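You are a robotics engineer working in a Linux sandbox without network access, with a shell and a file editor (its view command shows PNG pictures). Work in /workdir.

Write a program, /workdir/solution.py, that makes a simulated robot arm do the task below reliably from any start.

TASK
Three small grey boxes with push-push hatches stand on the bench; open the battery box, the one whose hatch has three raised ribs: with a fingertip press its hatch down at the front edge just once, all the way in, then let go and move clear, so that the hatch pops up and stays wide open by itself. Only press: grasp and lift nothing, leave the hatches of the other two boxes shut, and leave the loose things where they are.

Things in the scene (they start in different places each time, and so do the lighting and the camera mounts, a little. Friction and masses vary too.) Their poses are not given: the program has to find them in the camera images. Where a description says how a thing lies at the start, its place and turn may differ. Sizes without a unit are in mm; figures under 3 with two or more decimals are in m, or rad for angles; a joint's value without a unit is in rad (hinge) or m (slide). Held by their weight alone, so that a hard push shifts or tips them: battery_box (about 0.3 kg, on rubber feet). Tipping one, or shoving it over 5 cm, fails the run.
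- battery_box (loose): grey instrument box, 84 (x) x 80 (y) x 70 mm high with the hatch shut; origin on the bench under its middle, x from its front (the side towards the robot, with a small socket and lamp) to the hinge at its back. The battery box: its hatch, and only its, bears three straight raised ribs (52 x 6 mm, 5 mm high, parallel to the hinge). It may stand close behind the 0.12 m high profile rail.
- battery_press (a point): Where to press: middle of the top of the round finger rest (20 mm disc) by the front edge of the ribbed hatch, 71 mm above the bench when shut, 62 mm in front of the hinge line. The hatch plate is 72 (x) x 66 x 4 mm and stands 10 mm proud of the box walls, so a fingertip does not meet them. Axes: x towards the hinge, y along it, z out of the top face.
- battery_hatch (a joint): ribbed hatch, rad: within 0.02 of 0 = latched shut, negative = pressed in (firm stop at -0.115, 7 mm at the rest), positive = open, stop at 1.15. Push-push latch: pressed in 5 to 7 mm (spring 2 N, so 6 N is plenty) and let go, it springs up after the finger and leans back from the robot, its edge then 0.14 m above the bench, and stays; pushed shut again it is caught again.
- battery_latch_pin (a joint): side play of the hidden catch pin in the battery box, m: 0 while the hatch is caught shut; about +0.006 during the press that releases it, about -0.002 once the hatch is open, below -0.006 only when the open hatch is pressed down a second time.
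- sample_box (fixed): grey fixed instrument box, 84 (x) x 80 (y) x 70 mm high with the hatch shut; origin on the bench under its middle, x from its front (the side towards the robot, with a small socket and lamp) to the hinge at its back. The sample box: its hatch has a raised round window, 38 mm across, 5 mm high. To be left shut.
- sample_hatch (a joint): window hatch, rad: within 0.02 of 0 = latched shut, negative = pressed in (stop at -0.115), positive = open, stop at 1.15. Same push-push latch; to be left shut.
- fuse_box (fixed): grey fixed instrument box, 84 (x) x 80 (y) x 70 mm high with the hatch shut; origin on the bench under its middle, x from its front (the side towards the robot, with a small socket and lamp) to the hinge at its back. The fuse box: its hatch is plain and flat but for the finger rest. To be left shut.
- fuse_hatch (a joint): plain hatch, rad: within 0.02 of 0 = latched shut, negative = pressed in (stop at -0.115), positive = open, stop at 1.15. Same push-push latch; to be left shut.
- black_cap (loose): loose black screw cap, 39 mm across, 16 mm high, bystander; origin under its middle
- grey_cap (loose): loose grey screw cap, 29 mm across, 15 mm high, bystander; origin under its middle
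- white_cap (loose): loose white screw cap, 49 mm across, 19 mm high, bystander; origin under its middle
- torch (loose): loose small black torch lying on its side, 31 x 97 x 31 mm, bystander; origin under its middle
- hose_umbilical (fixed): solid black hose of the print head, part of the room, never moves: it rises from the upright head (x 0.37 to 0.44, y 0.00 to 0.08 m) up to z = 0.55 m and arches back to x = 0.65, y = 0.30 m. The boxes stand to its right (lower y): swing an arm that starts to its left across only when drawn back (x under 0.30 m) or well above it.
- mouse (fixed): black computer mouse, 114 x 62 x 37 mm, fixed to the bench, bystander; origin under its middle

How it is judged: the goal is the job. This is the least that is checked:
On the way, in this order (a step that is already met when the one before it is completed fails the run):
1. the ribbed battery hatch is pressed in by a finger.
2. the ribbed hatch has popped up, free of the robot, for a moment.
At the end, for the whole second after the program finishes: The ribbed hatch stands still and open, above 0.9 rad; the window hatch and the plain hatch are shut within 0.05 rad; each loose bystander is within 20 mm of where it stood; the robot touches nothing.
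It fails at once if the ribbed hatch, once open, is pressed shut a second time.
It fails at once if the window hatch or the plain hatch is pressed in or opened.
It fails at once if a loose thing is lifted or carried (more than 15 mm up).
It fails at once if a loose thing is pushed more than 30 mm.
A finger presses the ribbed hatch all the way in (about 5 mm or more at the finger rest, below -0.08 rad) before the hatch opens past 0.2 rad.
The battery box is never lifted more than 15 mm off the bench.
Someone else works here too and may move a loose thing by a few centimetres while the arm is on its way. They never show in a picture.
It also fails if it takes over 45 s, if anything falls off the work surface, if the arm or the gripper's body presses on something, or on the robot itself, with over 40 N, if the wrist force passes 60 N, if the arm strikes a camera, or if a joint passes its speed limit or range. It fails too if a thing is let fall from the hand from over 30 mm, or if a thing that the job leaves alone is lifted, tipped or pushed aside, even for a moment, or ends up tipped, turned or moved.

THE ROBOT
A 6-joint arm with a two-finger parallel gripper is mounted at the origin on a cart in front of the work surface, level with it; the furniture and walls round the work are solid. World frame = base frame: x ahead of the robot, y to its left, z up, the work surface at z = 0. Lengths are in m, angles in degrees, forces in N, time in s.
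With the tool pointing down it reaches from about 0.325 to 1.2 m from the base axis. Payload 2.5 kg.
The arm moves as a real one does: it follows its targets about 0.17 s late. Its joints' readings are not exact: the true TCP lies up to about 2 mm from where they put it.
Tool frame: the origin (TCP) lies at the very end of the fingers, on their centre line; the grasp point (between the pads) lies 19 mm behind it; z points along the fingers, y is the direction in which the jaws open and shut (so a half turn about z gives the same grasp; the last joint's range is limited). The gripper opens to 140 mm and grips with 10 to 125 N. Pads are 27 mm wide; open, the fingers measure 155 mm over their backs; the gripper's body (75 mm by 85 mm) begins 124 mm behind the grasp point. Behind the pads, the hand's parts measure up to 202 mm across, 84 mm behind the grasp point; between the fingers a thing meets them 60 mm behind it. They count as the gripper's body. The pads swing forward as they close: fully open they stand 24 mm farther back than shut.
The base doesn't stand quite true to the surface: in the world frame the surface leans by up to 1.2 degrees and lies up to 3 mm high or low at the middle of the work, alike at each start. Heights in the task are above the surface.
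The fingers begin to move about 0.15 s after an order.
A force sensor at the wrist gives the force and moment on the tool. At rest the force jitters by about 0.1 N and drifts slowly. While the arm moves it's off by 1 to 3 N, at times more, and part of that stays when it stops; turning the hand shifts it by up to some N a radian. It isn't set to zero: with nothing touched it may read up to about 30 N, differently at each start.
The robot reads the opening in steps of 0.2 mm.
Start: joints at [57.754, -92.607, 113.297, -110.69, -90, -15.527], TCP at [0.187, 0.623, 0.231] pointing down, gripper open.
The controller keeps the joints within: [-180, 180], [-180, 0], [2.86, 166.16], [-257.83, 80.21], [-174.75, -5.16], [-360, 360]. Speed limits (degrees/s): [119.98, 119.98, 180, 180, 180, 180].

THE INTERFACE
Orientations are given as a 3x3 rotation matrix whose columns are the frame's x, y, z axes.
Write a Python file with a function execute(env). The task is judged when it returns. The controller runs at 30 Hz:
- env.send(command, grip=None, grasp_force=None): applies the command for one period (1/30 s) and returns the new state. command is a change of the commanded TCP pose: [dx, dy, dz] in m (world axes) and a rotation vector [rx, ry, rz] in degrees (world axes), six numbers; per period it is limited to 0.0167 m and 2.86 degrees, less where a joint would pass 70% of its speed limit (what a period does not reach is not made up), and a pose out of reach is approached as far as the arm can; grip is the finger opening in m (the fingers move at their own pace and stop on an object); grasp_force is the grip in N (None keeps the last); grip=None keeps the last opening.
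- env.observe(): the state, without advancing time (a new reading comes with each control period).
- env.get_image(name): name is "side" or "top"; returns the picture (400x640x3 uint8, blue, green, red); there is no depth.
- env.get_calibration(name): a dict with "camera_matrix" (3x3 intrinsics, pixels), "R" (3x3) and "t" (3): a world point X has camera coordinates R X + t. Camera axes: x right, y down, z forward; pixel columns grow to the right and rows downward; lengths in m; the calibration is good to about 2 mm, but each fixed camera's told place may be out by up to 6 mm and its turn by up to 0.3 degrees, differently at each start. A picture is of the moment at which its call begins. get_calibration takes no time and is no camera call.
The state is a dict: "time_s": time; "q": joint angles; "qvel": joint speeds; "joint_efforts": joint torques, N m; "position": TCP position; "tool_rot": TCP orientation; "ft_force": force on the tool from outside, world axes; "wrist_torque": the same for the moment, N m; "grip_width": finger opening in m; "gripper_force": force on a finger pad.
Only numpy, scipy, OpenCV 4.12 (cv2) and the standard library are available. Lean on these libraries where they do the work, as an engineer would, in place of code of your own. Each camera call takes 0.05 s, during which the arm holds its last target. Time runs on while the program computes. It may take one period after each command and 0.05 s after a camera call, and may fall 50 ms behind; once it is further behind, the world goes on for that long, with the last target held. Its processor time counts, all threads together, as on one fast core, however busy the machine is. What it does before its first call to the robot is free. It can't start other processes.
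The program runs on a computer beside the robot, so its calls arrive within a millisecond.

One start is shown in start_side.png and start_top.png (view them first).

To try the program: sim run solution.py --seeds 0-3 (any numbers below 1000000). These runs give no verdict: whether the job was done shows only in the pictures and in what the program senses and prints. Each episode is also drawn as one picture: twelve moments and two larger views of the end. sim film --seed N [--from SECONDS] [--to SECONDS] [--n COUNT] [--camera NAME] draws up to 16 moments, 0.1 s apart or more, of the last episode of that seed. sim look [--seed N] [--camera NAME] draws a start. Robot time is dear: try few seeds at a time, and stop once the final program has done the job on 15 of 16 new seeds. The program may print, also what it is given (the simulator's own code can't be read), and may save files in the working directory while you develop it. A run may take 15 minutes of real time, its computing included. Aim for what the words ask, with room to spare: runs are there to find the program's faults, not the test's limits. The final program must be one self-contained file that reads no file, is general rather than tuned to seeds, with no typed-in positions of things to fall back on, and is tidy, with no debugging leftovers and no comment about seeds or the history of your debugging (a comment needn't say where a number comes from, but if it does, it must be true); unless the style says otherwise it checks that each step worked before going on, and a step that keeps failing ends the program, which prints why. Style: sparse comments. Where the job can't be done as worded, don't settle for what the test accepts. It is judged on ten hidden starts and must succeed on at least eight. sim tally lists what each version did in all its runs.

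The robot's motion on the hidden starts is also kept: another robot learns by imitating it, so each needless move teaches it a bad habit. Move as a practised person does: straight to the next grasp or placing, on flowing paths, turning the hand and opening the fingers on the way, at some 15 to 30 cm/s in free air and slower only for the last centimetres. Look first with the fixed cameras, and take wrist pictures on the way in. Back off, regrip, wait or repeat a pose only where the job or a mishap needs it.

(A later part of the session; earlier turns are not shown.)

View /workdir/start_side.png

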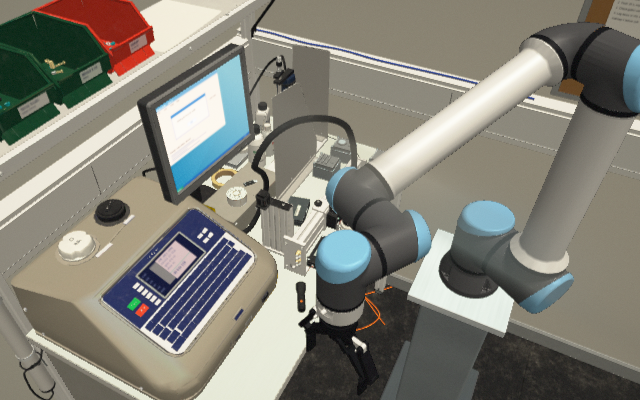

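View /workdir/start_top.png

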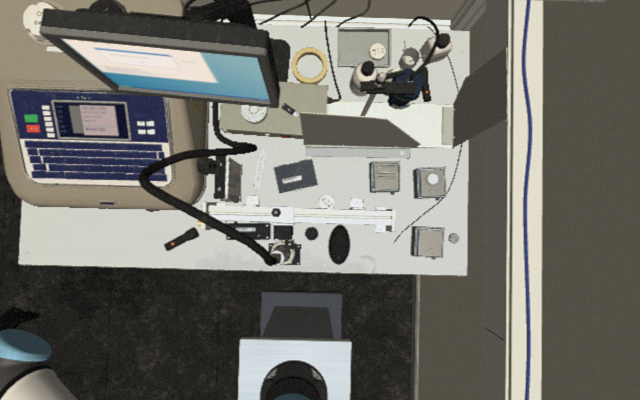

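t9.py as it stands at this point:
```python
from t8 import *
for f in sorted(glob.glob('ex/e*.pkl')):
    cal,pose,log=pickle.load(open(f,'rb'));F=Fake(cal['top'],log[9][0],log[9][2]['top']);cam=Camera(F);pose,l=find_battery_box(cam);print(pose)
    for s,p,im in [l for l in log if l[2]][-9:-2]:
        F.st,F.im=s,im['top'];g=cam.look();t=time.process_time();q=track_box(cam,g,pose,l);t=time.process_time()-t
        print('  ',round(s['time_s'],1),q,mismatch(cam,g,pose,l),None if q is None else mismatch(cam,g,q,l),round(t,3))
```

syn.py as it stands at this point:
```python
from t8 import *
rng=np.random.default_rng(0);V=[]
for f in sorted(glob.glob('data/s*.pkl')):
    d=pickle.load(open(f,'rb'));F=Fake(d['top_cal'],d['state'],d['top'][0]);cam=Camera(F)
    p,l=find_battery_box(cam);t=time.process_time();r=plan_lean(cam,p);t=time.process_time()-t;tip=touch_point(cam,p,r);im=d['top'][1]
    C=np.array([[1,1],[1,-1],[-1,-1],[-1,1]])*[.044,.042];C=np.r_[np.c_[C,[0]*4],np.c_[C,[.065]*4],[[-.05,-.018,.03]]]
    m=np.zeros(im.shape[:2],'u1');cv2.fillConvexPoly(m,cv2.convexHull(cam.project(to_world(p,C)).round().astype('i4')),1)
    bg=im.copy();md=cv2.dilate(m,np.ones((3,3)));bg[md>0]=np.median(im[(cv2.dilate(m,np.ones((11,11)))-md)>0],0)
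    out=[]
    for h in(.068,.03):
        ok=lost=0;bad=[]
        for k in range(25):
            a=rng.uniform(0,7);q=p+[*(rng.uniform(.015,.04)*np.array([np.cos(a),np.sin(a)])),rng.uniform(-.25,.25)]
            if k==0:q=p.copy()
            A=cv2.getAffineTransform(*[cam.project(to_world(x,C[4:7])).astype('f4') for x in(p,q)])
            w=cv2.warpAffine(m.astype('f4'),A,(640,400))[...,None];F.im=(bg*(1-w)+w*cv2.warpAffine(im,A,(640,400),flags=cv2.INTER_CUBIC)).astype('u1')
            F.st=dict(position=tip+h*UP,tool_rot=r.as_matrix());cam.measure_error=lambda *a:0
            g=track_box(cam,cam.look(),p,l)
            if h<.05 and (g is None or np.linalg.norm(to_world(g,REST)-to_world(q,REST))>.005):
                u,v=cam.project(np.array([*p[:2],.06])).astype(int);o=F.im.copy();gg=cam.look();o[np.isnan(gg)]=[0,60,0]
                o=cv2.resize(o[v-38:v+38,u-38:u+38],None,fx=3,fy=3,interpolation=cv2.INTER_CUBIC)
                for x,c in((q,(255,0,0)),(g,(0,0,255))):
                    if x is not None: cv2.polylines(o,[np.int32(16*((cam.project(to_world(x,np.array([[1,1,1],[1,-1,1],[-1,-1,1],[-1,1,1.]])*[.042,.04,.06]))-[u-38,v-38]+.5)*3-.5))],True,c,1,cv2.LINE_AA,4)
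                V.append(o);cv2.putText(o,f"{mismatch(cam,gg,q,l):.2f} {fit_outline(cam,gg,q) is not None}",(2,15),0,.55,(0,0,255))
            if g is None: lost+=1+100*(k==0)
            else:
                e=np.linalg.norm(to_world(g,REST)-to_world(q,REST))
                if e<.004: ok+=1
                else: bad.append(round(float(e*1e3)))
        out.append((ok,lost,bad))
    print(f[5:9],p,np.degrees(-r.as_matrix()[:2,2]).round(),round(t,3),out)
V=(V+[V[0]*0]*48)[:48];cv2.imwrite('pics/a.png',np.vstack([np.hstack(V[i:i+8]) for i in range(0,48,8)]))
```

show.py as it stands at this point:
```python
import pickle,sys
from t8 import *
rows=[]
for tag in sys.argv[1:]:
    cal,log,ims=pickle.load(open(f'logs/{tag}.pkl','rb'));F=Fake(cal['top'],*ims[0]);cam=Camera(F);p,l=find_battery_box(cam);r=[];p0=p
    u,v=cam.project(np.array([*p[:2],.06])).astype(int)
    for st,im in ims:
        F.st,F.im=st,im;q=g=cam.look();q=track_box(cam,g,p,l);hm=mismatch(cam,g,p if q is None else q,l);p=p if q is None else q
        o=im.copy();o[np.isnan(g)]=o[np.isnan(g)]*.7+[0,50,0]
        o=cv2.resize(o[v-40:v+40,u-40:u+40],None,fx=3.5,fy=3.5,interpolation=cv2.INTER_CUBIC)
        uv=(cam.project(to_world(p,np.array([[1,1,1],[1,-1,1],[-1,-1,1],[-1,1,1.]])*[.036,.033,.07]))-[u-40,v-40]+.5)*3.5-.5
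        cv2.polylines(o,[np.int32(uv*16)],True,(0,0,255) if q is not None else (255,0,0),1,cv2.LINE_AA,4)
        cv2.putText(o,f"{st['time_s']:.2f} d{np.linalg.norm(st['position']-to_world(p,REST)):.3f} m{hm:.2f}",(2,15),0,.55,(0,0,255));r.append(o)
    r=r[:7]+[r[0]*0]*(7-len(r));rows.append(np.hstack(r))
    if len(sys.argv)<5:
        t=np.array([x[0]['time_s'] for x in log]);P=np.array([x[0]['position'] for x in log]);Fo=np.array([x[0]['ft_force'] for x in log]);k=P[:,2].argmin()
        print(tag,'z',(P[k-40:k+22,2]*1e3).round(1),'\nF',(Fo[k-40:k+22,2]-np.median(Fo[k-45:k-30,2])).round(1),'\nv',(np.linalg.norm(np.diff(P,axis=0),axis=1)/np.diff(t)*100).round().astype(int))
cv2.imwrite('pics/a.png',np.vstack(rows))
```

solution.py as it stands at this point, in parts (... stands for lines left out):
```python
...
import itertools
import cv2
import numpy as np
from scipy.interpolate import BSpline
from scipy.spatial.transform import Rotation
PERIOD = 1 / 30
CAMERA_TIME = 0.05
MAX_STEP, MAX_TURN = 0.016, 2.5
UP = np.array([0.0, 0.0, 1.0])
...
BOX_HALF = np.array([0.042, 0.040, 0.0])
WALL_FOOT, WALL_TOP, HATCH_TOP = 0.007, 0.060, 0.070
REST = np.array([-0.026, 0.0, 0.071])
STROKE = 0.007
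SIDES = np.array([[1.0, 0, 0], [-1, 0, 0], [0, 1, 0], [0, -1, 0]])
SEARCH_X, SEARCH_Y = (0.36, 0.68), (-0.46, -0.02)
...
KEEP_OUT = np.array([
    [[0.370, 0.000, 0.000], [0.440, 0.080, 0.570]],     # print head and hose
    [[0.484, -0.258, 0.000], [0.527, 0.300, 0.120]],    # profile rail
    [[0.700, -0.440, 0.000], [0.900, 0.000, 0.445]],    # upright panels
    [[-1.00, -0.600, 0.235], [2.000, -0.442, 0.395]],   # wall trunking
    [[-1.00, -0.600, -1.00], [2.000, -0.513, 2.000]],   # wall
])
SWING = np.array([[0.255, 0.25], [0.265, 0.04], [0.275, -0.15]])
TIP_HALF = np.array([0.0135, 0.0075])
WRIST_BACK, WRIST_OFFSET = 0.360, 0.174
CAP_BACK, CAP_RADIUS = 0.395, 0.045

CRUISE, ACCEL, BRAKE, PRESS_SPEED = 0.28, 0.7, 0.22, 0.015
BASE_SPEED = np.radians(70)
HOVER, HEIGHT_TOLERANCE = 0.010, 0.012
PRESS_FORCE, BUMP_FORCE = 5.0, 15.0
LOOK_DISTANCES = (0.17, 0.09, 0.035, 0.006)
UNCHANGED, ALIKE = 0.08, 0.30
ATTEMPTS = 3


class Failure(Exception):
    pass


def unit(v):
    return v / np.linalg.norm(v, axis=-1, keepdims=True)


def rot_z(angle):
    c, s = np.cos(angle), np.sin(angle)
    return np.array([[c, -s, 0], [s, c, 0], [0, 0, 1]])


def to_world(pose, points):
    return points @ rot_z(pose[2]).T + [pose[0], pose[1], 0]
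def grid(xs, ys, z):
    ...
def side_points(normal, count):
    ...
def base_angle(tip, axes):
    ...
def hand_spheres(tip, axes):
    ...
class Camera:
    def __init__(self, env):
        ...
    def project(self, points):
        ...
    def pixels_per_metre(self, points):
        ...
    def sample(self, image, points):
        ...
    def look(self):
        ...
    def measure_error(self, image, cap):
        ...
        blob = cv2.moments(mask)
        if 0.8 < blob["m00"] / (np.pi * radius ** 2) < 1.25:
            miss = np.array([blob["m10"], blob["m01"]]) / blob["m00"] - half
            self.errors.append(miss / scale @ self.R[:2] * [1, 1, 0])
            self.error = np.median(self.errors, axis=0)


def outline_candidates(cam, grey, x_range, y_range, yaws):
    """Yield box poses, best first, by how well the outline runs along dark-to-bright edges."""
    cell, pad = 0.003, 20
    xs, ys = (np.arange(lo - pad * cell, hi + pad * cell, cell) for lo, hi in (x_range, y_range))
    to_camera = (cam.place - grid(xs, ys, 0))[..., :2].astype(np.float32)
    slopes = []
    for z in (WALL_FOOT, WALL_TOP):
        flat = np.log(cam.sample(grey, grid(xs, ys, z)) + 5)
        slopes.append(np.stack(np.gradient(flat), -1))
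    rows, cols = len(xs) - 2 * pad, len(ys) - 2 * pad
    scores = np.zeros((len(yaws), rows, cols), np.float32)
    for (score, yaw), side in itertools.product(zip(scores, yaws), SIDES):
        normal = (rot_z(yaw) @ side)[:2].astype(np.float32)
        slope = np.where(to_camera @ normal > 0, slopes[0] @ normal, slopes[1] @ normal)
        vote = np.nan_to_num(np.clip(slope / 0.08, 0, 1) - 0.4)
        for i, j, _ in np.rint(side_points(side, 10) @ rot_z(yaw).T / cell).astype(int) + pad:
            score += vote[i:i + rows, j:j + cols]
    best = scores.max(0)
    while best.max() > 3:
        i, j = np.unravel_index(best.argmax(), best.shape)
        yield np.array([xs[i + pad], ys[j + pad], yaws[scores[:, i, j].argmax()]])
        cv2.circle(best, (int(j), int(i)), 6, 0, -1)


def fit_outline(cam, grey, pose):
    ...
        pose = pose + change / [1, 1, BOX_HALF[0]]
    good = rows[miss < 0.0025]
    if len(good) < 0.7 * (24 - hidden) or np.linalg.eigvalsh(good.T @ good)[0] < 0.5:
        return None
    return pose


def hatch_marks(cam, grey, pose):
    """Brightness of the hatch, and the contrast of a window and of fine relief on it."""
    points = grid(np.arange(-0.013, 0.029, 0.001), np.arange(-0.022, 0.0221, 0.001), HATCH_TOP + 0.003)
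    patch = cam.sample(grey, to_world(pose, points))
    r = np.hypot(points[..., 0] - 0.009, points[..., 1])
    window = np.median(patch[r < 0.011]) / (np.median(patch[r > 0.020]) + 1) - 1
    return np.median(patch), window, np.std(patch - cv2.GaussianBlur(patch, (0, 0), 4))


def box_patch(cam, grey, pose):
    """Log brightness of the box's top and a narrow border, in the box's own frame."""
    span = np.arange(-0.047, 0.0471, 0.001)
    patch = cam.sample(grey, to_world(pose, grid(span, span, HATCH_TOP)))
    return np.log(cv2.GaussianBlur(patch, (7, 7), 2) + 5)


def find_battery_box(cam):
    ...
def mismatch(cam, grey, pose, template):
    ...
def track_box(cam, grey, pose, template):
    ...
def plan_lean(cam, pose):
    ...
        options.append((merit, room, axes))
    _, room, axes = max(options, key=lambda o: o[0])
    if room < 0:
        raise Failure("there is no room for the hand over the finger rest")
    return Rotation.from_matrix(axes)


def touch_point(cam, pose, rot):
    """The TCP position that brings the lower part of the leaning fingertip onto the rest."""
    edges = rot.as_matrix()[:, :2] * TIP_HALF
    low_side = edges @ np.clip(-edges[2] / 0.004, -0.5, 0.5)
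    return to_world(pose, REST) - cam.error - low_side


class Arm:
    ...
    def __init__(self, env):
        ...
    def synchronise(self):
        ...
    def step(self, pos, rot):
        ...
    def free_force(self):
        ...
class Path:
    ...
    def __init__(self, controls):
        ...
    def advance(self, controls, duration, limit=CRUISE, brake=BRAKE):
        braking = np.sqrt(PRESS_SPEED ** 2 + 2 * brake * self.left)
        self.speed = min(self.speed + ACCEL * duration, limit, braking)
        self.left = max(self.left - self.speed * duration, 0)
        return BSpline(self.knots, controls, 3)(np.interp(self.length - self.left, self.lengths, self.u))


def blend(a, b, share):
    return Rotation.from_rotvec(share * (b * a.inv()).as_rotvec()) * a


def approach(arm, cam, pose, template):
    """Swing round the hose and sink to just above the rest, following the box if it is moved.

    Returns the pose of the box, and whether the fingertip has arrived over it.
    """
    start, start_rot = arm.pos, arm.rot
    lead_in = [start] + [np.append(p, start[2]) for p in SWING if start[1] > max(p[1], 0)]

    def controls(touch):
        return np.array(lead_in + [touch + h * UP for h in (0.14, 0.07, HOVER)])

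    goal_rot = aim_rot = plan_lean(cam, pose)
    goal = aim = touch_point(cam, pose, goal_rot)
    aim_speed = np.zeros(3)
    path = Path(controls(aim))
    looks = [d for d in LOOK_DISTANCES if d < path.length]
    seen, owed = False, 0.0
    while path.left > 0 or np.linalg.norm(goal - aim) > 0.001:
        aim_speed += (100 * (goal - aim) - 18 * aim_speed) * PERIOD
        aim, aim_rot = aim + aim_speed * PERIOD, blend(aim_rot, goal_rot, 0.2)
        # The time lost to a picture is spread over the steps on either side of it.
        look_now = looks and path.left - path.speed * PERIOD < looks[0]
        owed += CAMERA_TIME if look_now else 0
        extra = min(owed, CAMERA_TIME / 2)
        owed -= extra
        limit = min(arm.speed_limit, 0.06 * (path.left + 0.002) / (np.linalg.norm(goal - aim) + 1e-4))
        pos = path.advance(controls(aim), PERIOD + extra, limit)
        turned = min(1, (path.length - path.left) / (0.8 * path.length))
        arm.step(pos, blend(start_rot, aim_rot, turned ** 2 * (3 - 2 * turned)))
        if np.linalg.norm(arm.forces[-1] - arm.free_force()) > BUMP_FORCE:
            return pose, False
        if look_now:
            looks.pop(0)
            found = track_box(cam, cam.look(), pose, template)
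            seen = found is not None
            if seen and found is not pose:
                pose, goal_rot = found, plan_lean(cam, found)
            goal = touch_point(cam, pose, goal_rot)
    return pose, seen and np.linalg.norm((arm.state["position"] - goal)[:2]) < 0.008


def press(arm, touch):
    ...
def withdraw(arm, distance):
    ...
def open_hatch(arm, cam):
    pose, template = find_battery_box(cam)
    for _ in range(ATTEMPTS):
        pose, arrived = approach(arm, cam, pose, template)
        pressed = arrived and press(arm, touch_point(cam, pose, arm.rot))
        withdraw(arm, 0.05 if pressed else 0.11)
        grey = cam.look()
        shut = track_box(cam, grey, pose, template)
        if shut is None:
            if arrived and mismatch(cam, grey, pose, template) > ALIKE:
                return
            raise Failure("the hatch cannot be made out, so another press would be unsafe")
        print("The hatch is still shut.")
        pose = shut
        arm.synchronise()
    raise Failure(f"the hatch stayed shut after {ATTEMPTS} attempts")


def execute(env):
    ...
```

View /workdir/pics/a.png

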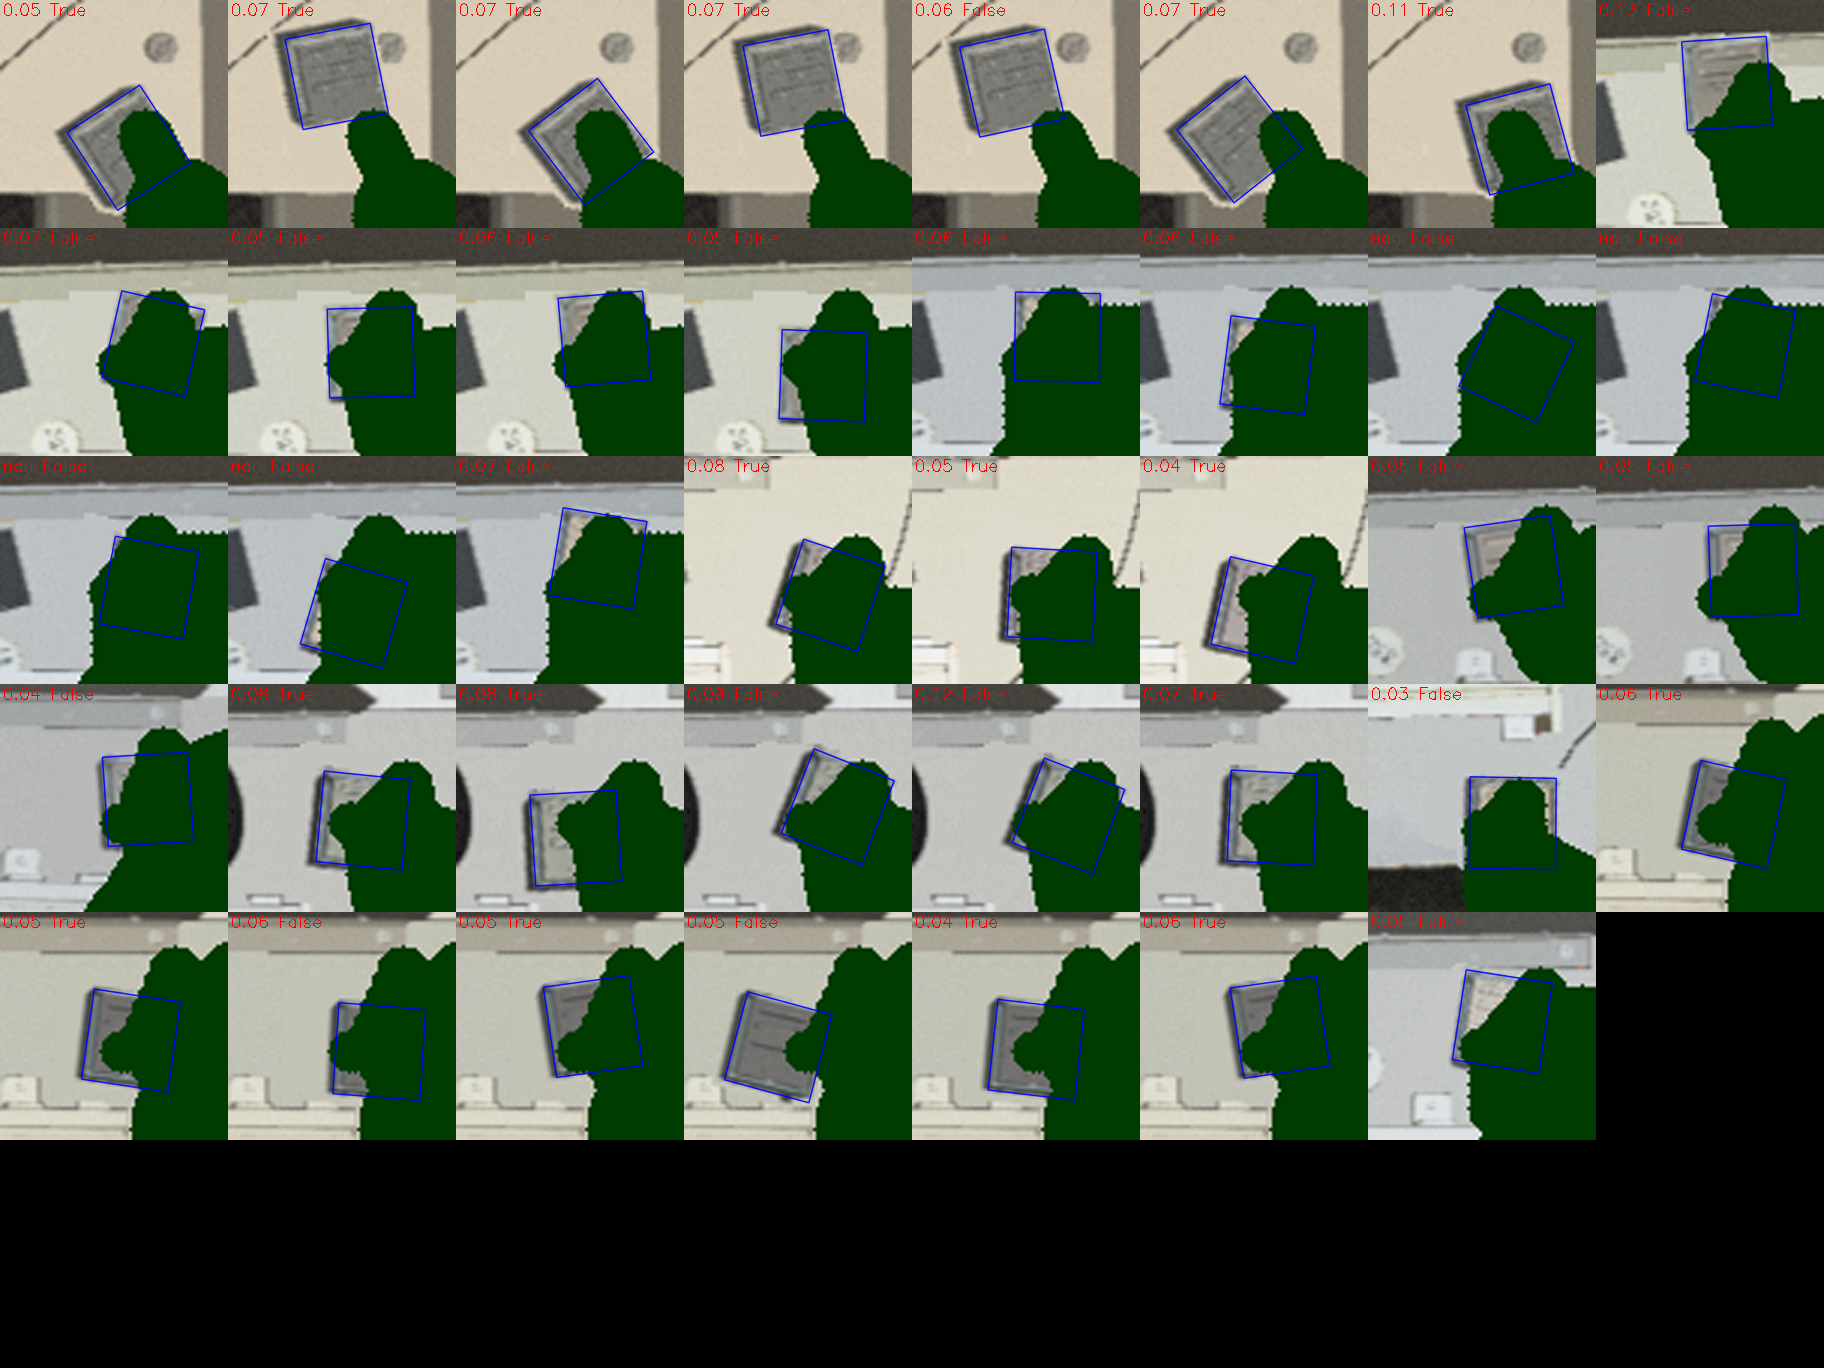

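```bash
cd /workdir; python3 - <<'E'
s=open('solution.py').read()
def rep(a,b):
    global s
    assert s.count(a)==1,a
    s=s.replace(a,b)
def block(a,b,new):
    global s
    i=s.index(a);j=s.index(b) if b else len(s)
    s=s[:i]+new+s[j:]
block("def outline_candidates","def hatch_marks",'''def outline_candidates(cam, grey):
    """Yield box poses, best first, by how well the outline runs along dark-to-bright edges."""
    cell, pad = 0.003, 20
    xs, ys = (np.arange(lo - pad * cell, hi + pad * cell, cell) for lo, hi in (SEARCH_X, SEARCH_Y))
    yaws = np.radians(np.arange(-42, 43, 6))
    to_camera = (cam.place - grid(xs, ys, 0))[..., :2].astype(np.float32)
    foot, top = (np.stack(np.gradient(np.log(cam.sample(grey, grid(xs, ys, z)))), -1)
                 for z in (WALL_FOOT, WALL_TOP))
    rows, cols = len(xs) - 2 * pad, len(ys) - 2 * pad
    scores = np.zeros((len(yaws), rows, cols), np.float32)
    for (score, yaw), side in itertools.product(zip(scores, yaws), SIDES):
        normal = (rot_z(yaw) @ side)[:2].astype(np.float32)
        slope = np.where(to_camera @ normal > 0, foot @ normal, top @ normal)
        vote = np.clip(slope / 0.08, 0, 1)
        for i, j, _ in np.rint(side_points(side, 10) @ rot_z(yaw).T / cell).astype(int) + pad:
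            score += vote[i:i + rows, j:j + cols]
    best = scores.max(0)
    for _ in range(20):
        i, j = np.unravel_index(best.argmax(), best.shape)
        yield np.array([xs[i + pad], ys[j + pad], yaws[scores[:, i, j].argmax()]])
        cv2.circle(best, (int(j), int(i)), 8, 0, -1)


def fit_outline(cam, grey, pose):
    """Refine a pose on the box's outline; None if too little of the outline is there."""
    for reach in (0.007, 0.005, 0.005):
        offsets = np.arange(-reach, reach + 1e-6, 0.0005)
        rows, gaps = [], []
        for side in SIDES:
            normal = rot_z(pose[2]) @ side
            faces_camera = (cam.place - to_world(pose, side * BOX_HALF)) @ normal > 0
            points = side_points(side, 24) + UP * (WALL_FOOT if faces_camera else WALL_TOP)
            profiles = cam.sample(grey, to_world(pose, points[:, None] + offsets[:, None] * side))
            for p, profile in zip(points.reshape(6, 4, 3).mean(1), profiles.reshape(6, 4, -1).mean(1)):
                rise = (profile[4:] - profile[:-4]) / profile.max()
                at_socket = side[0] < 0 and -0.03 < p[1] < -0.005
                if rise.max() > 0.04 and not at_socket:
                    peak = np.maximum(rise - 0.7 * rise.max(), 0)
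                    gaps.append(peak @ offsets[2:-2] / peak.sum())
                    rows.append([*normal[:2], p[0] * side[1] - p[1] * side[0]])
        if len(gaps) < 14:
            return None
        rows, gaps, weight = np.array(rows), np.array(gaps), np.ones(len(gaps))
        for _ in range(4):
            change = np.linalg.lstsq(rows * weight[:, None], gaps * weight, rcond=None)[0]
            miss = np.abs(gaps - rows @ change)
            weight = 1 / np.hypot(1, miss / 0.001)
        pose = pose + change
    return pose if np.sum(miss < 0.003) >= 15 else None


''')
block("def box_patch","def touch_point",'''def box_patch(cam, grey, pose, margin=0):
    """Log brightness of the box's top and a border round it, in the box's own frame."""
    span = PATCH_CELL * np.arange(-23 - margin, 24 + margin)
    patch = cam.sample(grey, to_world(pose, grid(span, span, HATCH_TOP)))
    return np.log(cv2.GaussianBlur(patch + 5, (3, 3), 1) / 128)


def find_battery_box(cam):
    """The pose of the box with the ribbed hatch, and a template of its look."""
    for _ in range(ATTEMPTS):
        grey = cam.look()
        bench = np.nanmedian(cam.sample(grey, grid(np.linspace(*SEARCH_X), np.linspace(*SEARCH_Y), 0)))
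        # Flattening the darker greys leaves only the edges against the bright bench.
        silhouettes = np.fmax(grey, 0.62 * bench)
        boxes = []
        for guess in outline_candidates(cam, silhouettes):
            pose = fit_outline(cam, silhouettes, guess)
            if pose is None or any(np.hypot(*(pose - b[2])[:2]) < 0.07 for b in boxes):
                continue
            level, window, relief = hatch_marks(cam, grey, pose)
            if level > 0.42 * bench:
                boxes.append((window, relief, pose))
            if len(boxes) == 3:
                windowless = sorted(boxes, key=lambda b: b[0])[:2]
                plain, ribbed = sorted(windowless, key=lambda b: b[1])
                if ribbed[1] > 1.5 * plain[1]:
                    return ribbed[2], box_patch(cam, grey, ribbed[2])
                break
    raise Failure("the ribbed hatch cannot be told apart in the top picture")


def mismatch(cam, grey, pose, template):
    """How unlike the shut box the picture is at this pose, from 0 to 1; NaN if it is hidden."""
    difference = box_patch(cam, grey, pose) - template
    visible = difference[np.isfinite(difference)]
    if visible.size < 0.2 * template.size:
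        return np.nan
    exposure = np.clip(np.median(visible), -0.06, 0.06)
    return np.minimum(abs(visible - exposure) / 0.25, 1).mean()


def track_box(cam, grey, pose, template):
    """The pose of the shut box, allowing for someone having moved it; None if it is not seen."""
    if mismatch(cam, grey, pose, template) < UNCHANGED:
        return pose
    margin, options = 27, []
    for turn in np.radians(np.arange(-28, 29, 4)):
        turned = pose + [0, 0, turn]
        area = box_patch(cam, grey, turned, margin)
        visible, area = np.float32(np.isfinite(area)), np.nan_to_num(area)
        # Sum over the visible cells of (tolerance squared - difference squared).
        terms = ((visible, 0.16 ** 2 - template ** 2), (area, 2 * template), (area ** 2, -np.ones_like(template)))
        score = sum(cv2.matchTemplate(a, b, cv2.TM_CCORR) for a, b in terms)
        _, peak, _, (j, i) = cv2.minMaxLoc(score)
        centre = to_world(turned, PATCH_CELL * np.array([i - margin, j - margin, 0]))
        options.append((peak, np.append(centre[:2], turned[2])))
    found = max(options, key=lambda o: o[0])[1]
    if not mismatch(cam, grey, found, template) < ALIKE:
        return None
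    return found if np.linalg.norm(to_world(found, REST) - to_world(pose, REST)) > 0.003 else pose


def plan_lean(cam, pose, planned=None):
    """The hand's orientation that best combines room, a view of the hatch and an upright finger.

    An orientation that was planned before is kept as far as possible.
    """
    rest = to_world(pose, REST) - cam.error
    span = np.linspace(-0.03, 0.03, 8)
    hatch = to_world(pose, grid(span, span, HATCH_TOP)).reshape(-1, 1, 3) - cam.error
    sight = unit(cam.place - rest)
    options = []
    for lean in itertools.product(np.arange(-16, 5, 4), np.arange(-20, 17, 4)):
        z = -unit(np.append(np.tan(np.radians(lean)), 1))
        x = unit(np.cross(rot_z(pose[2])[:, 0], z))
        axes = np.column_stack([x, np.cross(z, x), z])
        centres, radii = hand_spheres(rest - STROKE * UP, axes)
        gap = np.maximum(KEEP_OUT[:, :1] - centres, centres - KEEP_OUT[:, 1:]).clip(0)
        room = (np.linalg.norm(gap, axis=-1) - radii).min()
        apart = centres + 0.04 * UP - hatch
        view = ((apart ** 2).sum(-1) - (apart @ sight) ** 2 > (radii + 0.005) ** 2).all(1).mean()
        merit = 50 * min(room, 0.02) + min(view, 0.6) - 0.007 * np.hypot(lean[0] + 5, lean[1])
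        if planned is not None:
            merit -= 1.2 * np.linalg.norm(z - planned.as_matrix()[:, 2])
        options.append((merit, room, axes))
    _, room, axes = max(options, key=lambda o: o[0])
    if room < 0:
        raise Failure("there is no room for the hand over the finger rest")
    return Rotation.from_matrix(axes)


''')
rep("UNCHANGED, ALIKE = 0.08, 0.30","PATCH_CELL, UNCHANGED, ALIKE = 0.002, 0.08, 0.36")
rep("plan_lean(cam, found)","plan_lean(cam, found, goal_rot)")
rep("        aim, aim_rot = aim + aim_speed * PERIOD, blend(aim_rot, goal_rot, 0.2)\n","""        aim = aim + aim_speed * PERIOD
        aim_rot = blend(aim_rot, goal_rot, min(0.2, 0.015 / (angle(aim_rot, goal_rot) + 1e-9)))
""")
rep("np.linalg.norm(goal - aim) > 0.001:","np.linalg.norm(goal - aim) > 0.001 or angle(aim_rot, goal_rot) > 0.02:")
rep("def blend(",'''def angle(a, b):
    return (b * a.inv()).magnitude()


def blend(''')
rep("def rot_z(angle):\n    c, s = np.cos(angle), np.sin(angle)","def rot_z(yaw):\n    c, s = np.cos(yaw), np.sin(yaw)")
open('solution.py','w').write(s)
E
sed -i 's/ {fit_outline(cam,gg,q) is not None}//' syn.py
export OMP_NUM_THREADS=1; python3 syn.py; python3 t9.py;  python3 show.py 96497 94740 38802 38802
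```

View /workdir/pics/a.png

```text
s000 [ 0.422 -0.391  0.433] [-12.   8.] 0.029 [(25, 0, []), (25, 0, [])]
s001 [ 0.429 -0.134  0.27 ] [-12.  -0.] 0.032 [(24, 1, []), (25, 0, [])]
s002 [ 0.632 -0.133 -0.068] [-11. -15.] 0.033 [(22, 1, [5, 7]), (21, 3, [6])]
s003 [ 0.617 -0.133 -0.285] [ -4. -20.] 0.019 [(21, 4, []), (21, 2, [20, 28])]
s004 [ 0.596 -0.341 -0.252] [-12.  -4.] 0.018 [(24, 1, []), (22, 3, [])]
s005 [ 0.622 -0.168 -0.036] [ -4. -20.] 0.019 [(25, 0, []), (24, 1, [])]
s006 [ 0.604 -0.249  0.006] [ -0. -16.] 0.021 [(25, 0, []), (24, 1, [])]
s007 [ 0.622 -0.304 -0.173] [-12.  -8.] 0.019 [(25, 0, []), (22, 3, [])]
s008 [ 0.408 -0.197 -0.227] [-12.  -4.] 0.018 [(24, 1, []), (25, 0, [])]
s009 [ 0.444 -0.18   0.174] [-12.  -8.] 0.017 [(25, 0, []), (25, 0, [])]
s010 [ 0.437 -0.171 -0.121] [-12.  -8.] 0.031 [(25, 0, []), (25, 0, [])]
s011 [ 0.596 -0.249 -0.008] [  4. -16.] 0.035 [(25, 0, []), (24, 1, [])]
s012 [ 0.448 -0.144 -0.142] [-12.  -8.] 0.032 [(25, 0, []), (24, 1, [])]
s013 [ 0.612 -0.324 -0.194] [-16.  -8.] 0.029 [(25, 0, []), (25, 0, [])]
s014 [ 0.439 -0.164  0.123] [-12.  -8.] 0.032 [(25, 0, []), (25, 0, [])]
s015 [ 0.618 -0.208 -0.364] [ -8. -19.] 0.02 [(24, 1, []), (25, 0, [])]
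[ 0.429 -0.135  0.269]
   5.3 [ 0.429 -0.135  0.269] 0.020738015 0.020738015 0.001
   5.7 [ 0.429 -0.135  0.269] 0.019792588 0.019792588 0.001
   6.2 [ 0.429 -0.135  0.269] 0.020466598 0.020466598 0.001
   6.6 [ 0.429 -0.135  0.269] 0.021284277 0.021284277 0.001
   7.0 [ 0.429 -0.135  0.269] 0.01915754 0.01915754 0.001
   7.5 [ 0.429 -0.135  0.269] 0.020145306 0.020145306 0.001
   8.1 [ 0.429 -0.135  0.269] 0.021604 0.021604 0.001
[ 0.595 -0.341 -0.25 ]
   6.6 [ 0.595 -0.341 -0.25 ] 0.019236227 0.019236227 0.0
   7.0 [ 0.582 -0.321 -0.25 ] 0.5670137 0.16372071 0.015
   7.5 [ 0.582 -0.321 -0.25 ] 0.59580934 0.20427252 0.015
   7.9 [ 0.584 -0.321 -0.25 ] 0.718899 0.23107758 0.015
   8.3 [ 0.584 -0.321 -0.25 ] 0.7451241 0.23931421 0.017
   8.8 [ 0.584 -0.321 -0.25 ] 0.7671528 0.24196233 0.014
   9.4 [ 0.584 -0.321 -0.25 ] nan 0.24744724 0.014
[ 0.632 -0.133 -0.066]
   6.2 [ 0.632 -0.133 -0.066] 0.020847082 0.020847082 0.0
   6.6 [ 0.632 -0.133 -0.066] 0.021041961 0.021041961 0.0
   7.0 None nan None 0.018
   7.5 None nan None 0.015
   7.9 None nan None 0.014
   8.3 None nan None 0.014
   9.0 None nan None 0.014
```

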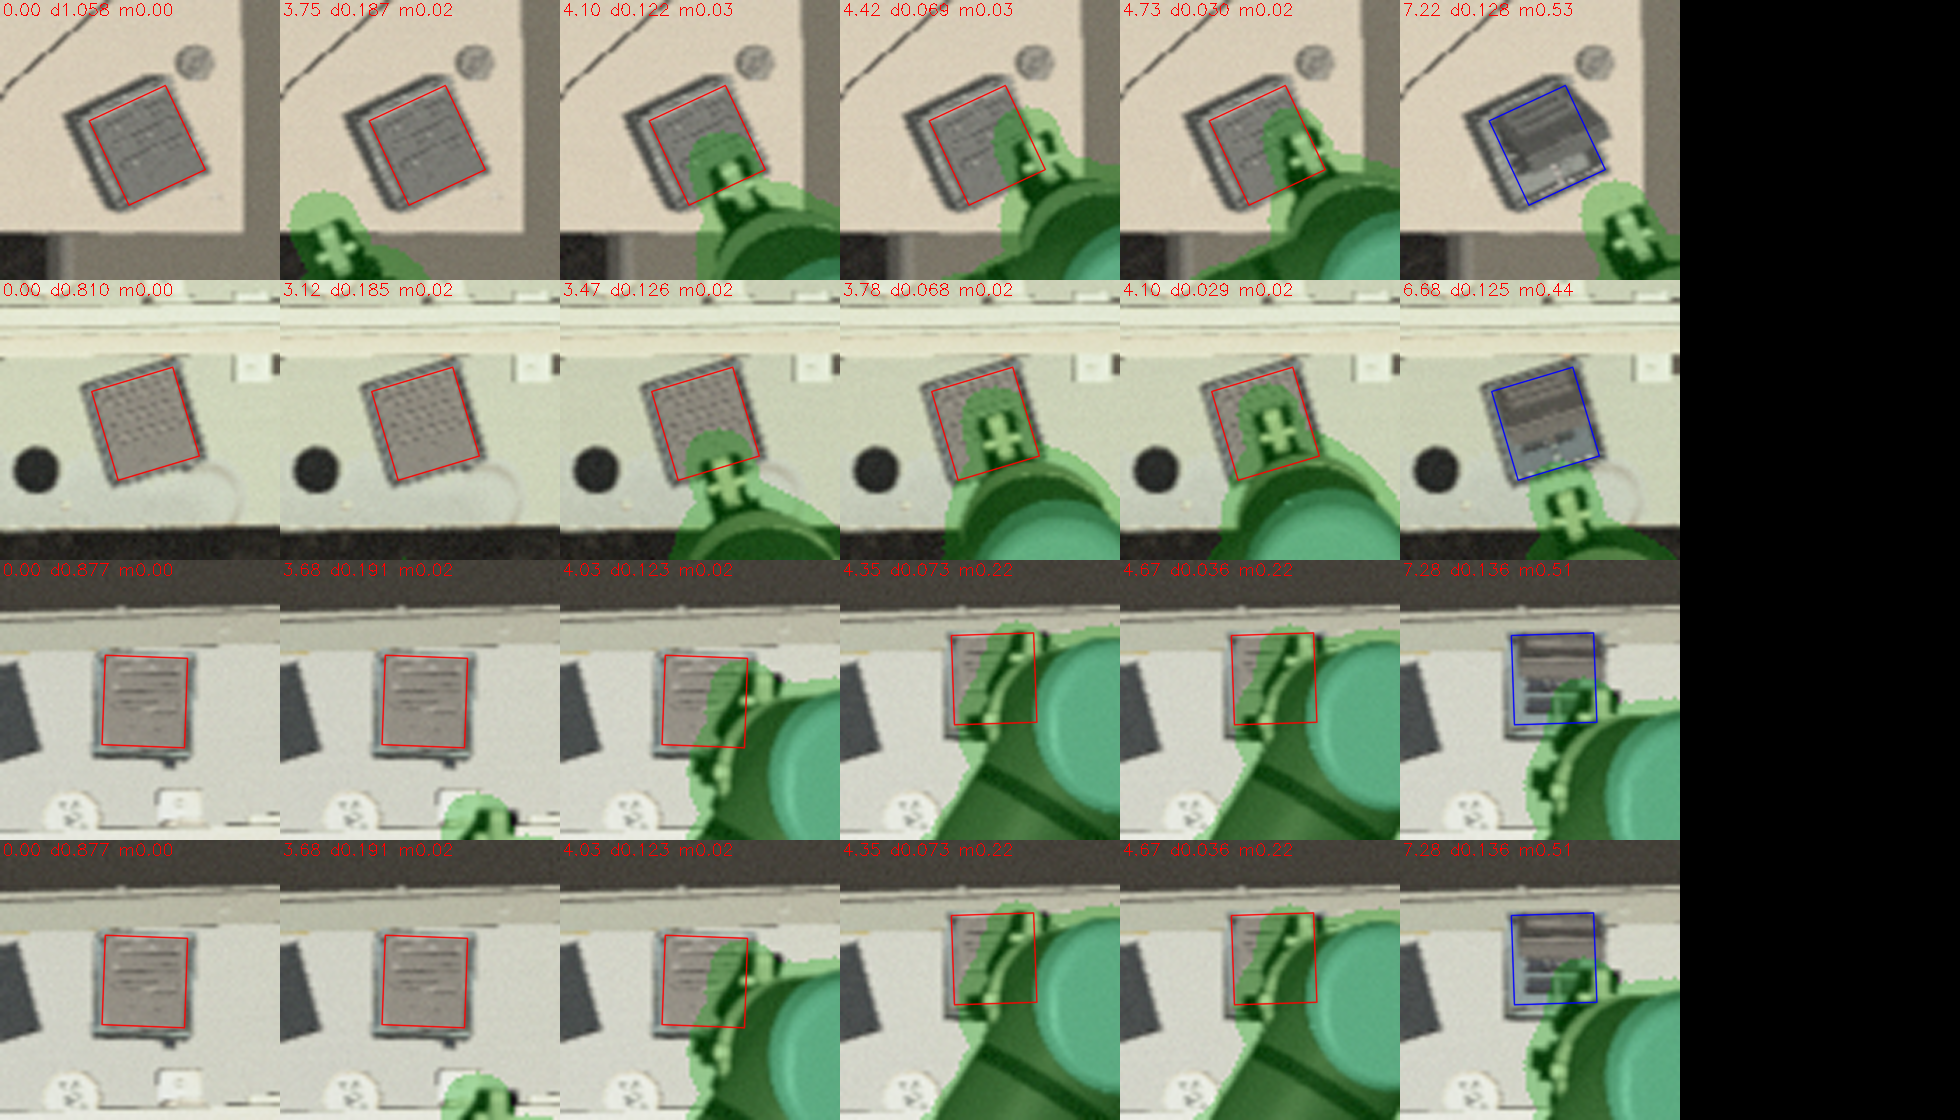

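```bash
cd /workdir; python3 - <<'E'
s=open('solution.py').read()
def rep(a,b):
    global s
    assert s.count(a)==1,a
    s=s.replace(a,b)
rep("def mismatch(cam, grey, pose, template):","def mismatch(cam, grey, pose, template, part=np.s_[:]):")
rep("difference = box_patch(cam, grey, pose) - template\n","difference = (box_patch(cam, grey, pose) - template)[part]\n")
rep("0.2 * template.size","0.2 * difference.size")
i=s.index("        shut = track_box");j=s.index("        arm.synchronise()\n    raise")
s=s[:i]+'''        if not pressed:
            pose = track_box(cam, grey, pose, template)
            if pose is None:
                raise Failure("the battery box is no longer to be seen")
        change = mismatch(cam, grey, pose, template, HATCH_CELLS)
        if arrived and change > OPEN:
            return
        if not change < SHUT:
            raise Failure("the hatch cannot be made out, so another press would be unsafe")
        print("The hatch is still shut.")
'''+s[j:]
rep("PATCH_CELL, UNCHANGED, ALIKE = 0.002, 0.08, 0.36\nATTEMPTS = 3","ATTEMPTS = 3\n\n# The box's template, and limits for the mismatch between it and a picture.\nPATCH_CELL, HATCH_CELLS = 0.002, np.s_[8:-8, 9:-9]\nUNCHANGED, ALIKE, SHUT, OPEN = 0.08, 0.36, 0.28, 0.38")
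open('solution.py','w').write(s)
s=open('show.py').read().replace('m{hm:.2f}"','m{hm:.2f} {mismatch(cam,g,p,l,HATCH_CELLS):.2f}"').replace("if len(sys.argv)<5:","if 1:")
a=s.index("        print(tag,'z'");b=s.index("cv2.imwrite")
s=s[:a]+'''        dF=Fo[:,2]-np.median(Fo[k-35:k-24,2]);c=k
        while dF[c]>1 and c>k-40:c-=1
        e=k
        while dF[e]>3.2:e-=1
        cmd=ims[0][0]['position']+np.sum([x[1][:3] for x in log],0);R=np.array([x[0]['tool_rot'] for x in log])
        room=min((np.linalg.norm(np.maximum(KEEP_OUT[:,:1]-c_,c_-KEEP_OUT[:,1:]).clip(0),axis=-1)-r_).min() for c_,r_ in map(hand_spheres,P,R))
        print(tag,'pose',p,'lean',np.degrees(-R[k][:2,2]).round(),'touch/stop z',(P[[c,e],2]*1e3).round(1),'aim err',((P[k]-touch_point(cam,p,Rotation.from_matrix(R[k])))[:2]*1e3).round(1),'drift',round(np.linalg.norm(cmd-P[-1])*1e3,1),'room',round(room*1e3),'camerr',(cam.error[:2]*1e3).round(1),'qv',np.abs([x[0]['qvel'] for x in log]).max(0).round())
'''+s[b:]
open('show.py','w').write(s)
E
cat > go.sh <<'E'
cat solution.py wrap.py > dev.py; sim run dev.py --seeds $1 | tee out.txt | grep -v "printed:\|drawn"; OMP_NUM_THREADS=1 python3 show.py $(awk '/^ *log /{print $2}' out.txt)
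E
bash go.sh 2-7
```

View /workdir/pics/a.png

```text
seed 2: ran (8.8 s)
  peaks (forces smoothed over 0.04 s; joint_speed as a share of its limit): {'wrist_N': 10.18, 'joint_speed': 0.6}; upsets: ['battery_box was moved 19 mm at 4.3 s']
    The battery hatch is open.
    log 38802
seed 3: ran (8.87 s)
  peaks (forces smoothed over 0.04 s; joint_speed as a share of its limit): {'wrist_N': 10.59, 'joint_speed': 0.6}; upsets: ['battery_box was moved 25 mm at 3.9 s']
    The battery hatch is open.
    log 87093
seed 4: ran (8.57 s)
  peaks (forces smoothed over 0.04 s; joint_speed as a share of its limit): {'wrist_N': 9.82, 'joint_speed': 0.59}
    The battery hatch is open.
    log 56121
seed 5: ran (8.47 s)
  peaks (forces smoothed over 0.04 s; joint_speed as a share of its limit): {'wrist_N': 7.74, 'joint_speed': 0.59}
    The battery hatch is open.
    log 55870
seed 6: ran (8.53 s)
  peaks (forces smoothed over 0.04 s; joint_speed as a share of its limit): {'wrist_N': 8.59, 'joint_speed': 0.59}
    The battery hatch is open.
    log 81959
seed 7: ran (8.87 s)
  peaks (forces smoothed over 0.04 s; joint_speed as a share of its limit): {'wrist_N': 9.39, 'joint_speed': 0.6}
    The battery hatch is open.
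    log 37174
6 run
38802 pose [ 0.65  -0.141  0.002] lean [-11. -15.] touch/stop z [77.9 70.4] aim err [-0.1  0.4] drift 1.6 room 31 camerr [4.  2.1] qv [72. 46. 22. 40. 13. 76.]
87093 pose [ 0.584 -0.321 -0.252] lean [-12.  -4.] touch/stop z [75.6 68.2] aim err [ 0.3 -0.2] drift 1.6 room 35 camerr [ 1.7 -2.9] qv [72. 44. 21. 39.  9. 71.]
56121 pose [ 0.622 -0.168 -0.036] lean [ -4. -20.] touch/stop z [77.8 70.4] aim err [ 0.3 -0.1] drift 1.6 room 31 camerr [-3.6  5.5] qv [71. 43. 22. 32. 12. 77.]
55870 pose [ 0.617 -0.133 -0.285] lean [ -4. -20.] touch/stop z [77.3 70.4] aim err [ 0.2 -0.2] drift 1.6 room 29 camerr [-0.3  1.4] qv [71. 42. 22. 32. 11. 72.]
81959 pose [ 0.604 -0.249  0.006] lean [ -0. -16.] touch/stop z [76.8 69.4] aim err [ 0.3 -0.1] drift 1.6 room 21 camerr [ 1.1 -0.3] qv [71. 40. 21. 29.  9. 78.]
37174 pose [ 0.622 -0.304 -0.173] lean [-12.  -8.] touch/stop z [76.6 69.1] aim err [ 0.3 -0. ] drift 1.6 room 32 camerr [-0.7  0.4] qv [72. 44. 21. 38. 10. 73.]
```

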